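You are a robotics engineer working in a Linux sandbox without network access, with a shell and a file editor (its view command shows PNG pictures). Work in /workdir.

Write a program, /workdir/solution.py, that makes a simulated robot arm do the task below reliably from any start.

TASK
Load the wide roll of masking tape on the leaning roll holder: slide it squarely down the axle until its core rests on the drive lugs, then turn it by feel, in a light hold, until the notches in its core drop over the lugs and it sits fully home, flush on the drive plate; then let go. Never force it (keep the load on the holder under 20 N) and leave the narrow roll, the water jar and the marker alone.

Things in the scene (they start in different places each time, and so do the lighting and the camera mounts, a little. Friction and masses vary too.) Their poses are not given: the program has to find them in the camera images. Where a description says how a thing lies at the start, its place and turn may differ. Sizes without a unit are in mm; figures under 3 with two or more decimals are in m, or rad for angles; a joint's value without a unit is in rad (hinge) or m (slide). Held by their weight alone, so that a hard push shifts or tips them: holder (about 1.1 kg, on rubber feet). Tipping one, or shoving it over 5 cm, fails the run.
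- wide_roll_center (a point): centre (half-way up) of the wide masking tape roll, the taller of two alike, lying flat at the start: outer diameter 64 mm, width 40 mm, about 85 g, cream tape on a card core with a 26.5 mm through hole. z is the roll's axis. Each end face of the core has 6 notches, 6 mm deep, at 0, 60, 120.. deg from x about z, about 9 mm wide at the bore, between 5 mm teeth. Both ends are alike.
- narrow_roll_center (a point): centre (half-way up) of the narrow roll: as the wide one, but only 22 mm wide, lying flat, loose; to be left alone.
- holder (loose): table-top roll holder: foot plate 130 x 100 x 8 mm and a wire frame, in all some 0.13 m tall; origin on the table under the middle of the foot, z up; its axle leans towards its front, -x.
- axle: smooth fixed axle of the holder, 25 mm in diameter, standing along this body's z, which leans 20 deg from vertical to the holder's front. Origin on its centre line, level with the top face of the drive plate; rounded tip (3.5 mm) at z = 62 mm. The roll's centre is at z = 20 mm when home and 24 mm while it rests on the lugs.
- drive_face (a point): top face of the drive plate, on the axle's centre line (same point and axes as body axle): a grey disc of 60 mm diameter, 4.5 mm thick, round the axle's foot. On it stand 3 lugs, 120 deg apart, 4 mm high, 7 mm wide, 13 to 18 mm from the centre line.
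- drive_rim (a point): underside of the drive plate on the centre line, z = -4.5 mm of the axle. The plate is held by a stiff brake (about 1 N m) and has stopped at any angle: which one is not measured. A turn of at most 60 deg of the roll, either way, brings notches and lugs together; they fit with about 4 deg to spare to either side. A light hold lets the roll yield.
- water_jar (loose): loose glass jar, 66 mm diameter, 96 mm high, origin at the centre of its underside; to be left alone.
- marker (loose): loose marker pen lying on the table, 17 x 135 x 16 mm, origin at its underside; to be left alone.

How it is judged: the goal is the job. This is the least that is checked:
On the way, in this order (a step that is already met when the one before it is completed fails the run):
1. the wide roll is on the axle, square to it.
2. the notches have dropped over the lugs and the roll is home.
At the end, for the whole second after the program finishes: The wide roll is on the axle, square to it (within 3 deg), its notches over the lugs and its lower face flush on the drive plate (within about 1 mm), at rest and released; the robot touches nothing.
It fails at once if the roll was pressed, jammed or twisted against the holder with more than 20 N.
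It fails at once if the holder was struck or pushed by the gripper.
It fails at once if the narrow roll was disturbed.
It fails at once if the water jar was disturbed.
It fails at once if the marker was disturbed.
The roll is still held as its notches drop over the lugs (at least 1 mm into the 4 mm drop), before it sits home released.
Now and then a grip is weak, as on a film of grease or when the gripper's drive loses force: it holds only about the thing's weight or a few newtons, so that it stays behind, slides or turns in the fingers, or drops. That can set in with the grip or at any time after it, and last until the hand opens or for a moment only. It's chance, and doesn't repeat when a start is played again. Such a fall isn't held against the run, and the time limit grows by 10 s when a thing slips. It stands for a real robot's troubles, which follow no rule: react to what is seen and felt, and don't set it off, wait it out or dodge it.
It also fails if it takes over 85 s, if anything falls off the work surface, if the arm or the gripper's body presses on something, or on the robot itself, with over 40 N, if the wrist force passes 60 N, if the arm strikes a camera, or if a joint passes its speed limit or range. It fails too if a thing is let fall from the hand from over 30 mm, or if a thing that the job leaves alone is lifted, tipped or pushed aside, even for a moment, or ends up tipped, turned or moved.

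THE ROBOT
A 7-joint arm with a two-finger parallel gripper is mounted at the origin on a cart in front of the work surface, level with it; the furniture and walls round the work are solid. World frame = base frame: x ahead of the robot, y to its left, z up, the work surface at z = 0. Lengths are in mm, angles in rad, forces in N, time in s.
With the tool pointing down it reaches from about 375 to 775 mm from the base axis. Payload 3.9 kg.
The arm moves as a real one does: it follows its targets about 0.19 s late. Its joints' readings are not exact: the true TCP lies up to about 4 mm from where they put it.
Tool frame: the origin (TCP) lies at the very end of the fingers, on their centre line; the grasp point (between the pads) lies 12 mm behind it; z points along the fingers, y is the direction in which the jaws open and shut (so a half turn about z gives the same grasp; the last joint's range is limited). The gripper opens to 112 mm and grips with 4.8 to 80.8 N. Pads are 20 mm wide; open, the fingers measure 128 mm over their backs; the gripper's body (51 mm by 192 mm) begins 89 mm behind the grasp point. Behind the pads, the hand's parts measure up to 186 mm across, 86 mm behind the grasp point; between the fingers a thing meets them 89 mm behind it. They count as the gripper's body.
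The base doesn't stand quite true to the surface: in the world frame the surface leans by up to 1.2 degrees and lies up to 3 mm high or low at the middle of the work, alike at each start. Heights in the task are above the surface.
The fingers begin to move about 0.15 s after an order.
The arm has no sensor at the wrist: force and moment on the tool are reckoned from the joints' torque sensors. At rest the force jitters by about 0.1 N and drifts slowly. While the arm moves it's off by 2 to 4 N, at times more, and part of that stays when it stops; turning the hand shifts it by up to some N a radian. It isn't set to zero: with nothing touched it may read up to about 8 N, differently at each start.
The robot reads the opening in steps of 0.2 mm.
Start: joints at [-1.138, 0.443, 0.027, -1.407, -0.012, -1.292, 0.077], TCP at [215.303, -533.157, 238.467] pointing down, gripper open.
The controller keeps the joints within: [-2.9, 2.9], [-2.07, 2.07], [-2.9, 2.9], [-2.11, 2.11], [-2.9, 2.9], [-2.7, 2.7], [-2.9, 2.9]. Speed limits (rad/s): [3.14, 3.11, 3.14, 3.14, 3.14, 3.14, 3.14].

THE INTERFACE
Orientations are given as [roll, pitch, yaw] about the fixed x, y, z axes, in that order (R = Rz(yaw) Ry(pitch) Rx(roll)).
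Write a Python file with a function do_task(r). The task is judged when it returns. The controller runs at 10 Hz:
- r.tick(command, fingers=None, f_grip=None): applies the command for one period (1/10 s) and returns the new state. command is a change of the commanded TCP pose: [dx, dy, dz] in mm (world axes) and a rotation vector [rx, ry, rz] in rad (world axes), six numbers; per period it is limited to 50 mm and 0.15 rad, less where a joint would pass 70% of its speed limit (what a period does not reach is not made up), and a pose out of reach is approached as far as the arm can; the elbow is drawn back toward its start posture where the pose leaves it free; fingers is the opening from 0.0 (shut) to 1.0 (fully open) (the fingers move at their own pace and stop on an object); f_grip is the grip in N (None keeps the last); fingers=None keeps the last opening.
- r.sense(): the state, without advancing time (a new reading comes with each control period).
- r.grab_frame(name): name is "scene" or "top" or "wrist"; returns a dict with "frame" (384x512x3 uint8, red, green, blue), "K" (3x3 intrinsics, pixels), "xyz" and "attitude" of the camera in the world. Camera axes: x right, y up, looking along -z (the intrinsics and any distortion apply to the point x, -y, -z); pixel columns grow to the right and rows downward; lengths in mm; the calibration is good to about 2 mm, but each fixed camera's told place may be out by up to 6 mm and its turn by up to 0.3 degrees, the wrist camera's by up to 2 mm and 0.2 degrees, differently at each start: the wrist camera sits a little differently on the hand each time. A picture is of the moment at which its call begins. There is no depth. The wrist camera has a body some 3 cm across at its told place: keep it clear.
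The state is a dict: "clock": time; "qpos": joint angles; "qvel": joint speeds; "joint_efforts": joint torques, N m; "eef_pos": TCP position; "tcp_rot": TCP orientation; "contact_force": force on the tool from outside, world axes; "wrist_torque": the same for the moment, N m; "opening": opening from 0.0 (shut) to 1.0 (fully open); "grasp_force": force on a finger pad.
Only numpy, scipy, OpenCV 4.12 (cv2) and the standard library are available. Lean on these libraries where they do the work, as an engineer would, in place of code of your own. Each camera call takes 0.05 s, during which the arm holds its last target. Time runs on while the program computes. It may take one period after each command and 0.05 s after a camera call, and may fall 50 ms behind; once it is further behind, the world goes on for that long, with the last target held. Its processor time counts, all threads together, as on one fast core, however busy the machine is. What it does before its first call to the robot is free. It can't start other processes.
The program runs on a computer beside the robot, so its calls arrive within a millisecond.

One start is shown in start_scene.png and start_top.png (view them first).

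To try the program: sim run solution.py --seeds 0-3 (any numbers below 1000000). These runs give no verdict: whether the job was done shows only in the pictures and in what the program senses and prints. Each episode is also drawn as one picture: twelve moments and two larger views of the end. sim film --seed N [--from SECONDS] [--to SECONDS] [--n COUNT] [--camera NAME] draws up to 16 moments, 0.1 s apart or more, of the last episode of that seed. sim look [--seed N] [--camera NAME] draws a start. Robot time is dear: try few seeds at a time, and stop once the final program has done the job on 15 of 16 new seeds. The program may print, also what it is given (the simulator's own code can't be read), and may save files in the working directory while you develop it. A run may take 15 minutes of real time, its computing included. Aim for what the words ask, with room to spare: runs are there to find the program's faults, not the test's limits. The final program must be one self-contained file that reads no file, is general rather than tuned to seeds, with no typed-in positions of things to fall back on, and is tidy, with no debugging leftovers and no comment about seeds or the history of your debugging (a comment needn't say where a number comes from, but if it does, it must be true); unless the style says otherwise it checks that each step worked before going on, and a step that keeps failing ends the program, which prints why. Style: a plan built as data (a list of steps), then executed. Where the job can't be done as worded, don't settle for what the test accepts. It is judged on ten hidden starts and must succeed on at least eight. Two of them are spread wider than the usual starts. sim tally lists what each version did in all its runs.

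View /workdir/start_scene.png

View /workdir/start_top.png

```bash
cd /workdir; ls -la; sim --help; sim run --help; sim film --help; sim look --help; nproc; python3 -V
```

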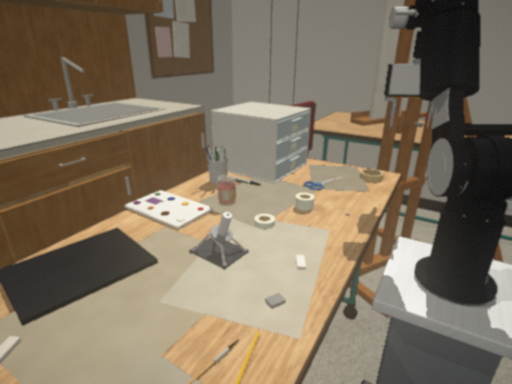

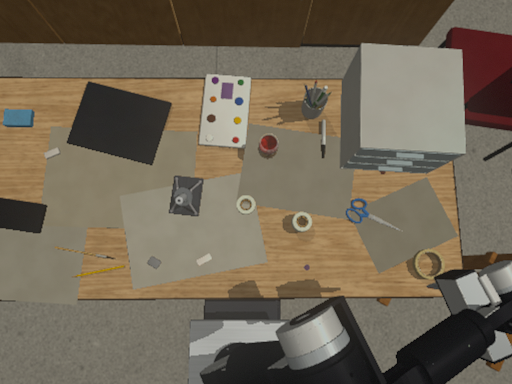

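```text
total 512
drwxr-xr-x  3 agent agent   4096 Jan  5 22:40 .
drwxr-xr-x 23 root  root    4096 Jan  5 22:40 ..
drwxr-xr-x  2 agent agent   4096 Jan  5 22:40 pics
-rw-r--r--  1 agent agent 269481 Jan  1  1970 start_scene.png
-rw-r--r--  1 agent agent 238784 Jan  1  1970 start_top.png
usage: sim [-h] {run,look,film,tally} ...

positional arguments:
  {run,look,film,tally}

options:
  -h, --help            show this help message and exit
usage: sim run [-h] [--seeds SEEDS] [--film] program

positional arguments:
  program

options:
  -h, --help     show this help message and exit
  --seeds SEEDS
  --film
usage: sim film [-h] [--seed SEED] [--from START] [--to STOP] [--n N]
                [--camera CAMERA]

options:
  -h, --help       show this help message and exit
  --seed SEED
  --from START
  --to STOP
  --n N
  --camera CAMERA
usage: sim look [-h] [--seed SEED] [--camera CAMERA]

options:
  -h, --help       show this help message and exit
  --seed SEED
  --camera CAMERA
4
Python 3.13.15
```

```bash
cd /workdir; for s in 1 2 3 4 5 6; do sim look --seed $s --camera top; done; sim look --seed 1 --camera wrist; sim look --seed 2; ls pics; python3 -c "import cv2,scipy,numpy;print(cv2.__version__,scipy.__version__,numpy.__version__)"; python3 -c "import matplotlib"
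```

```text
picture: /workdir/pics/look_1.png
picture: /workdir/pics/look_2.png
picture: /workdir/pics/look_3.png
picture: /workdir/pics/look_4.png
picture: /workdir/pics/look_5.png
picture: /workdir/pics/look_6.png
picture: /workdir/pics/look_7.png
picture: /workdir/pics/look_8.png
look_1.png
look_2.png
look_3.png
look_4.png
look_5.png
look_6.png
look_7.png
look_8.png
4.12.0 1.16.1 2.3.5
Traceback (most recent call last):
  File "<string>", line 1, in <module>
    import matplotlib
ModuleNotFoundError: No module named 'matplotlib'
```

```bash
cd /workdir; python3 -c "
import cv2,numpy as np
I=[cv2.imread(f'pics/look_{i}.png') for i in range(1,9)]
print([i.shape for i in I])
cv2.imwrite('m.png',np.vstack([np.hstack(I[:3]),np.hstack(I[3:6])]))
"
```

View /workdir/m.png

View /workdir/pics/look_7.png

```text
[(384, 512, 3), (384, 512, 3), (384, 512, 3), (384, 512, 3), (384, 512, 3), (384, 512, 3), (384, 512, 3), (384, 512, 3)]
```

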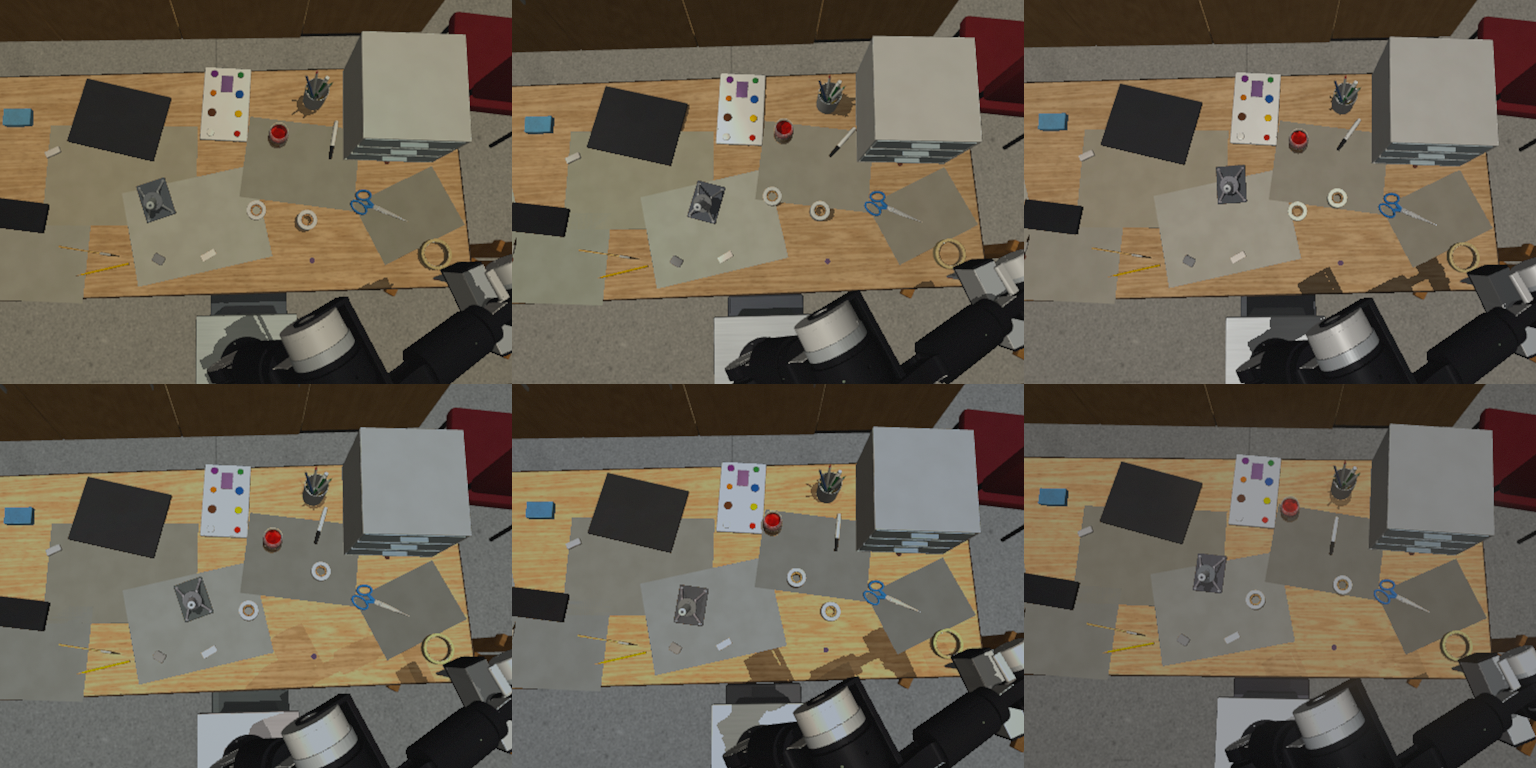

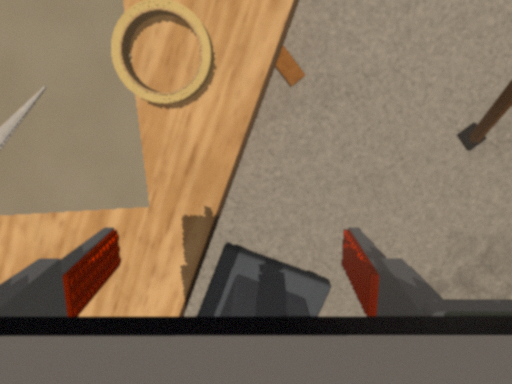

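```bash
cd /workdir; mkdir -p data; cat > p0.py <<'E'
import pickle, numpy as np, os
def do_task(r):
    s=r.sense(); print(s)
    F={n:r.grab_frame(n) for n in ("top","scene","wrist")}
    for n,f in F.items(): print(n,{k:(np.round(v,3).tolist() if k!='frame' else 0) for k,v in f.items()})
    tag="%d"%(abs(F['top']['xyz'][0])*1000)
    pickle.dump((s,F),open(f"/workdir/data/start_{tag}.pkl","wb")); print(tag)
E
sim run p0.py --seeds 0-1; ls data
```

```text
seed 0: ran (1.45 s)
  peaks (forces smoothed over 0.04 s; joint_speed as a share of its limit): {'wrist_N': 0.03, 'joint_speed': 0.0}
  printed:
    {'clock': 0.0, 'qpos': array([-1.13811316,  0.44350722,  0.0275217 , -1.40802075, -0.01209877,
           -1.29165282,  0.07703574]), 'qvel': array([-0.00323877, -0.00151459, -0.00295004,  0.00033963,  0.00121993,
            0.00390411,  0.00061271]), 'joint_efforts': array([ -1.55710694, -42.03131166,  -2.76873379,  14.20578058,
            -1.41816451,   0.22307002,   0.08244507]), 'eef_pos': array([ 215.22898519, -532.79102622,  237.8408676 ]), 'tcp_rot': array([-3.14151964e+00,  1.43112447e-03, -1.18693824e+00]), 'contact_force': array([ 1.84273916,  1.50369579, -2.38868166]), 'wrist_torque': array([ 0.24304831, -0.20191385,  0.05966807]), 'grasp_force': 0.0, 'opening': 1.0000089206066012}
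    top {'frame': 0, 'K': [[414.306, 0.0, 255.102], [0.0, 414.306, 187.972], [0.0, 0.0, 1.0]], 'xyz': [328.091, -22.444, 1361.103], 'attitude': [0.188, 0.008, -1.568]}
    scene {'frame': 0, 'K': [[335.083, 0.0, 256.334], [0.0, 335.083, 196.373], [0.0, 0.0, 1.0]], 'xyz': [96.138, 769.276, 500.531], 'attitude': [1.131, 0.027, -2.654]}
    wrist {'frame': 0, 'K': [[399.7, 0.0, 260.815], [0.0, 399.7, 192.886], [0.0, 0.0, 1.0]], 'xyz': [231.029, -606.489, 428.095], 'attitude': [-0.244, -0.001, -2.757]}
    328090
seed 1: ran (1.45 s)
  peaks (forces smoothed over 0.04 s; joint_speed as a share of its limit): {'wrist_N': 0.03, 'joint_speed': 0.0}
  printed:
    {'clock': 0.0, 'qpos': array([-1.13809022,  0.44352824,  0.02748971, -1.40804358, -0.01209229,
           -1.29159216,  0.07699041]), 'qvel': array([-0.0027634 , -0.00030732,  0.00325206,  0.00315188,  0.00162798,
            0.00143657,  0.00154404]), 'joint_efforts': array([ 6.64344818e-01, -4.13920938e+01, -1.04020615e+00,  1.26885719e+01,
           -4.90042533e-01, -3.27723824e-01, -2.84965869e-02]), 'eef_pos': array([ 215.23093689, -532.79840893,  237.82143933]), 'tcp_rot': array([-3.14152511e+00,  1.41420493e-03, -1.18690040e+00]), 'contact_force': array([-0.3391367 , -2.88661806, -0.65515998]), 'wrist_torque': array([-0.0167722 ,  0.00551507, -0.04495617]), 'grasp_force': 0.0, 'opening': 1.0000089206066012}
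    top {'frame': 0, 'K': [[414.306, 0.0, 255.102], [0.0, 414.306, 187.972], [0.0, 0.0, 1.0]], 'xyz': [327.863, -33.089, 1356.513], 'attitude': [0.164, 0.006, -1.59]}
    scene {'frame': 0, 'K': [[335.083, 0.0, 256.334], [0.0, 335.083, 196.373], [0.0, 0.0, 1.0]], 'xyz': [112.311, 787.634, 503.37], 'attitude': [1.125, 0.009, -2.612]}
    wrist {'frame': 0, 'K': [[399.7, 0.0, 260.815], [0.0, 399.7, 192.886], [0.0, 0.0, 1.0]], 'xyz': [231.03, -606.489, 428.097], 'attitude': [-0.244, -0.001, -2.757]}
    327863
2 run
start_327863.pkl
start_328090.pkl
```

```bash
cd /workdir; for s in 7 8 9 10 11 12 13 14 15 16 17 18 19 20 21 22 23 24; do sim look --seed $s --camera top >/dev/null; done; python3 -c "
import cv2,numpy as np
I=[cv2.imread(f'pics/look_{i}.png') for i in list(range(1,7))+list(range(9,27))]
I=[cv2.resize(i[110:280,110:380],None,fx=1.7,fy=1.7,interpolation=cv2.INTER_CUBIC) for i in I]
cv2.imwrite('m.png',np.vstack([np.hstack(I[k:k+4]) for k in range(0,24,4)]))
"; sim tally
```

View /workdir/m.png

```text
version 1, p0.py: 2 runs, on seeds 0-1; peak wrist force 0 N, highest fall 0 mm, largest shift of a thing to be left alone 0 mm
The program as it stands hasn't run.
```

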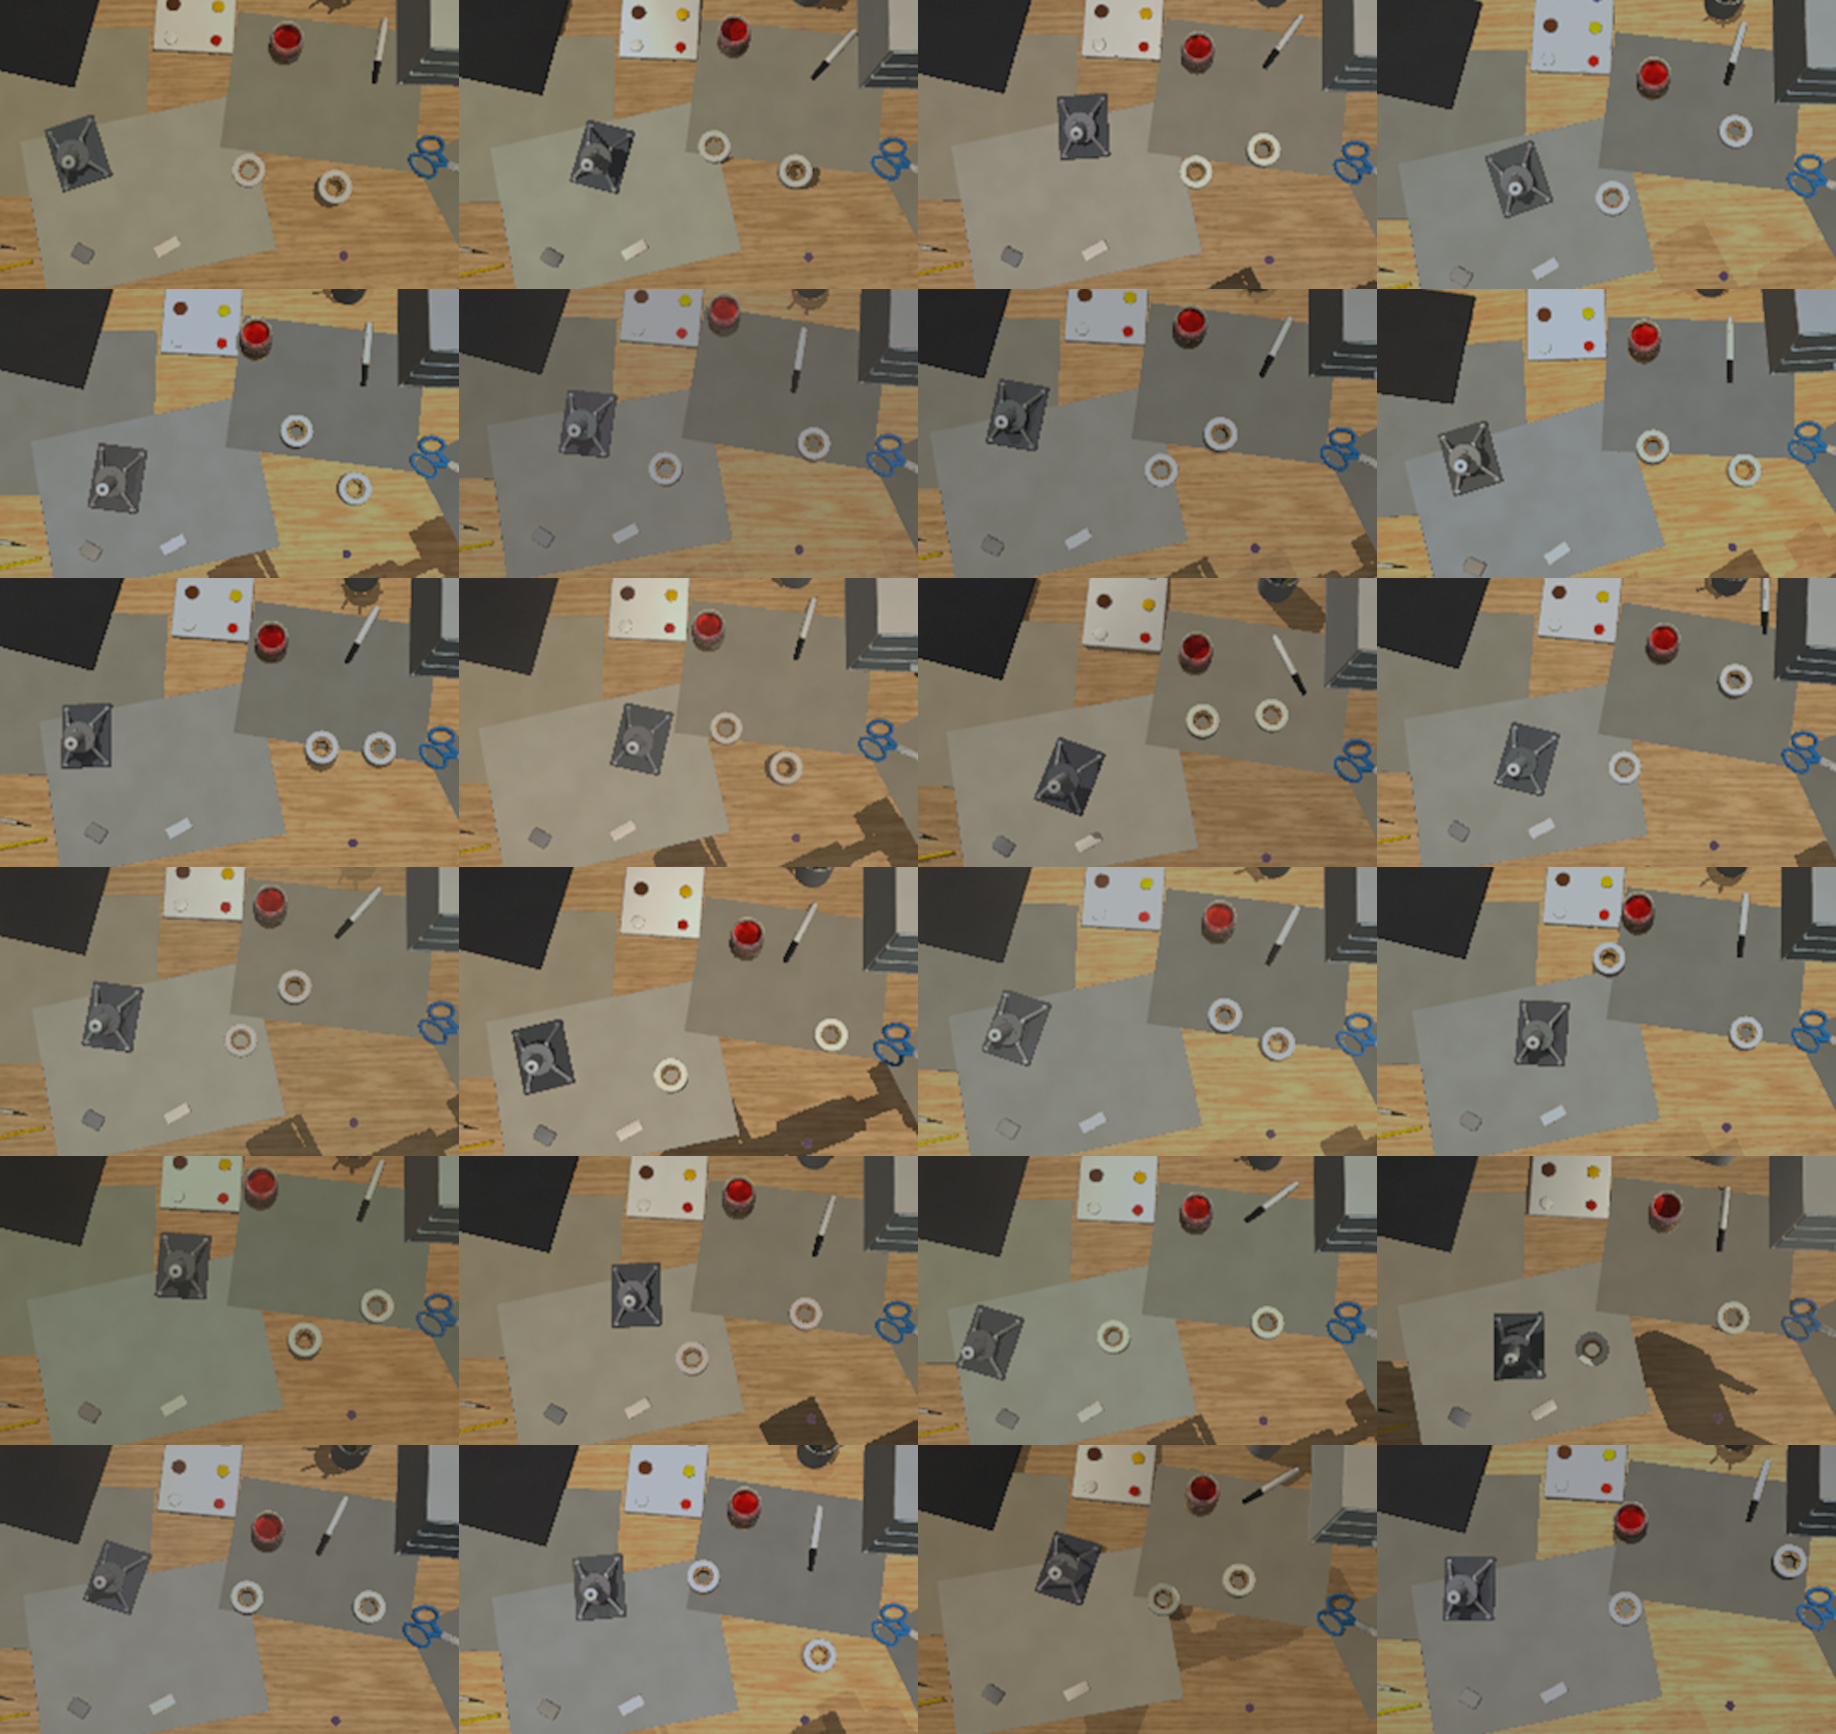

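```bash
cd /workdir; cat > lib0.py <<'E'
import cv2
import numpy as np
from scipy.spatial.transform import Rotation as Rot
from scipy import ndimage
cv2.setNumThreads(1)

class View:
    def __init__(self, shot):
        self.rgb = shot["frame"]
        self.K = np.asarray(shot["K"], float)
        self.pos = np.asarray(shot["xyz"], float)
        self.R = Rot.from_euler("xyz", shot["attitude"]).as_matrix() @ np.diag([1., -1., -1.])
    def project(self, P):
        c = (np.asarray(P) - self.pos) @ self.R
        return c[..., :2] / c[..., 2:] * np.diag(self.K)[:2] + self.K[:2, 2]
    def ray(self, uv):
        return self.R @ np.append((np.asarray(uv) - self.K[:2, 2]) / np.diag(self.K)[:2], 1.)
    def at_height(self, uv, z):
        d = self.ray(uv)
        return self.pos + d * (z - self.pos[2]) / d[2]

def plan_view(view, z, xs, ys):
    X, Y = np.meshgrid(xs, ys, indexing="ij")
    uv = view.project(np.stack([X, Y, np.full_like(X, z)], -1)).astype(np.float32)
    return cv2.remap(view.rgb.astype(np.float32), uv[..., 0], uv[..., 1], cv2.INTER_LINEAR, borderMode=cv2.BORDER_REPLICATE)

CELL=2.5
XS=np.arange(280,880,CELL); YS=np.arange(-500,500,CELL)
def gradients(img, soft):
    g = np.log(img + 12)
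    gx = cv2.Sobel(g, -1, 0, 1) / 8; gy = cv2.Sobel(g, -1, 1, 0) / 8
    n = np.sqrt((gx**2 + gy**2).sum(-1, keepdims=True) + soft**2)
    return gx / n, gy / n
def ring_score(img, radius):
    gx, gy = gradients(img, .05)
    n = int(radius + 3)
    a, b = np.mgrid[-n:n + 1, -n:n + 1]
    w = np.exp(-(np.hypot(a, b) - radius)**2 / 1.0); w /= w.sum()
    t = 2 * np.arctan2(b, a)
    return (cv2.filter2D((gx**2 - gy**2).sum(-1), -1, w * np.cos(t)) + cv2.filter2D((2 * gx * gy).sum(-1), -1, w * np.sin(t)))
def peaks(score, n, apart):
    score = score.copy(); out = []
    for _ in range(n):
        i, j = np.unravel_index(score.argmax(), score.shape)
        out.append((i, j, float(score[i, j])))
        cv2.circle(score, (int(j), int(i)), int(apart), -1., -1)
    return out
def spot_rolls(view):
    img = plan_view(view, 31., XS, YS)
    s = np.minimum(ring_score(img, 32 / CELL), ring_score(img, 18 / CELL))
    return [(np.array([XS[i], YS[j], 31.]), v) for i, j, v in peaks(s, 4, 50 / CELL)]
def spot_holder(view):
    img = plan_view(view, 8., XS, YS)
    gx, gy = (g.sum(-1) / np.sqrt(3) for g in gradients(img, .08))
    gx=gx.astype(np.float32); gy=gy.astype(np.float32)
    a, b = np.mgrid[-35:36, -35:36] * CELL
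    best = []
    for yaw in np.radians(np.arange(-90, 90, 5)):
        c, s = np.cos(yaw), np.sin(yaw)
        u, v = c * a + s * b, c * b - s * a
        ku = np.sign(u) * np.exp(-(abs(u) - 65)**2 / 10) * (abs(v) < 50)
        kv = np.sign(v) * np.exp(-(abs(v) - 50)**2 / 10) * (abs(u) < 65)
        sc = (cv2.filter2D(gx, -1, c * ku - s * kv) + cv2.filter2D(gy, -1, s * ku + c * kv)) / (abs(ku).sum() + abs(kv).sum())
        for i,j,v in peaks(sc,2,40): best.append((v, XS[i], YS[j], yaw))
    best.sort(reverse=True)
    b=best[0]; sec=[q for q in best if np.hypot(q[1]-b[1],q[2]-b[2])>40][0]
    return np.array([b[1], b[2], 0]), b[3], b[0], sec[0]
E
cat > t0.py <<'E'
from lib0 import *
import pickle,time
s,F=pickle.load(open('data/start_328090.pkl','rb'))
O=[]
for i in list(range(1,7))+list(range(9,27)):
    f=dict(F['top']); im=cv2.imread(f'pics/look_{i}.png'); f['frame']=im[...,::-1].copy(); v=View(f)
    t=time.process_time(); R=spot_rolls(v); H=spot_holder(v); t=time.process_time()-t
    print(i,[(p[:2].tolist(),round(s,2)) for p,s in R],H[0],np.round([np.degrees(H[1]),H[2],H[3],t],2))
E
python3 t0.py
```

```text
1 [([480.0, -177.5], 0.88), ([512.5, -15.0], 0.74), ([767.5, -90.0], 0.62), ([532.5, 325.0], 0.42)] [547.5 317.5   0. ] [20.    0.81  0.45  0.41]
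2 [([507.5, -180.0], 0.87), ([557.5, -27.5], 0.73), ([787.5, -70.0], 0.57), ([760.0, 130.0], 0.27)] [540. 190.   0.] [-15.     0.82   0.45   0.32]
3 [([550.0, -200.0], 0.9), ([507.5, -70.0], 0.8), ([750.0, -72.5], 0.57), ([587.5, 155.0], 0.44)] [600. 150.   0.] [5.   0.8  0.44 0.32]
4 [([587.5, -225.0], 0.89), ([457.5, 10.0], 0.81), ([697.5, -65.0], 0.58), ([485.0, 192.5], 0.37)] [495.  192.5   0. ] [20.    0.83  0.46  0.32]
5 [([565.0, -107.5], 0.85), ([455.0, -215.0], 0.83), ([755.0, -27.5], 0.58), ([462.5, 252.5], 0.32)] [475.  237.5   0. ] [-5.    0.72  0.47  0.32]
6 [([540.0, -217.5], 0.85), ([492.5, 67.5], 0.79), ([807.5, -42.5], 0.5), ([572.5, 235.0], 0.33)] [582.5 220.    0. ] [-5.    0.74  0.46  0.32]
9 [([560.0, -117.5], 0.92), ([490.0, -5.0], 0.81), ([782.5, -67.5], 0.54), ([767.5, 60.0], 0.27)] [600. 280.   0.] [-10.     0.73   0.45   0.33]
10 [([535.0, -65.0], 0.86), ([490.0, -240.0], 0.84), ([750.0, -50.0], 0.52), ([502.5, 292.5], 0.36)] [515.  287.5   0. ] [15.    0.76  0.46  0.33]
11 [([510.0, -262.5], 0.87), ([512.5, -152.5], 0.87), ([725.0, -55.0], 0.59), ([525.0, 315.0], 0.29)] [537.5 302.5   0. ] [0.   0.76 0.46 0.34]
12 [([472.5, -162.5], 0.87), ([550.0, -50.0], 0.79), ([752.5, -20.0], 0.53), ([520.0, 122.5], 0.31)] [530. 115.   0.] [-10.     0.75   0.43   0.33]
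13 [([565.0, -82.5], 0.87), ([575.0, -215.0], 0.84), ([707.5, -65.0], 0.49), ([505.0, -385.0], 0.29)] [457.5 172.5   0. ] [-20.     0.86   0.48   0.34]
14 [([645.0, -227.5], 0.89), ([475.0, -12.5], 0.69), ([722.5, -87.5], 0.57), ([747.5, 35.0], 0.26)] [492.5 177.5   0. ] [-15.     0.78   0.46   0.34]
15 [([610.0, -102.5], 0.86), ([505.0, 0.0], 0.54), ([777.5, -55.0], 0.44), ([550.0, -382.5], 0.3)] [552.5 252.5   0. ] [-10.     0.77   0.44   0.33]
16 [([515.0, -250.0], 0.91), ([437.5, 55.0], 0.77), ([710.0, -90.0], 0.61), ([462.5, 312.5], 0.43)] [475.  302.5   0. ] [15.    0.85  0.47  0.34]
17 [([552.5, -125.0], 0.89), ([497.5, -225.0], 0.87), ([745.0, -117.5], 0.55), ([535.0, -390.0], 0.27)] [532.5 277.5   0. ] [-20.     0.67   0.46   0.34]
18 [([665.0, 17.5], 0.87), ([520.0, -242.5], 0.85), ([765.0, -37.5], 0.56), ([510.0, 157.5], 0.31)] [520.  147.5   0. ] [-5.    0.77  0.46  0.34]
19 [([485.0, -120.0], 0.88), ([550.0, -260.0], 0.87), ([795.0, -42.5], 0.6), ([625.0, 122.5], 0.37)] [632.5 115.    0. ] [-5.    0.74  0.45  0.33]
20 [([535.0, -202.5], 0.82), ([450.0, 15.0], 0.66), ([782.5, -70.0], 0.53), ([565.0, 130.0], 0.34)] [575. 125.   0.] [0.   0.73 0.46 0.33]
21 [([517.5, -207.5], 0.83), ([492.5, 87.5], 0.7), ([740.0, -70.0], 0.52), ([527.5, -362.5], 0.28)] [482.5 327.5   0. ] [-15.     0.72   0.45   0.32]
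22 [([527.5, -220.0], 0.83), ([467.5, 50.0], 0.71), ([742.5, -100.0], 0.52), ([460.0, 200.0], 0.28)] [475.  192.5   0. ] [0.   0.81 0.44 0.33]
23 [([527.5, -245.0], 0.84), ([547.5, -10.0], 0.83), ([680.0, -47.5], 0.59), ([500.0, -350.0], 0.27)] [587.5 242.5   0. ] [-20.     0.75   0.46   0.33]
24 [([435.0, -225.0], 0.85), ([587.5, -5.0], 0.84), ([727.5, -82.5], 0.57), ([557.5, 202.5], 0.28)] [567.5 197.5   0. ] [5.   0.77 0.46 0.33]
25 [([580.0, -152.5], 0.88), ([540.0, -7.5], 0.57), ([755.0, -82.5], 0.46), ([527.5, -352.5], 0.3)] [605. 180.   0.] [-15.     0.76   0.45   0.32]
26 [([617.5, -332.5], 0.84), ([525.0, -12.5], 0.8), ([697.5, -22.5], 0.59), ([550.0, 305.0], 0.29)] [565.  292.5   0. ] [0.   0.73 0.47 0.33]
```

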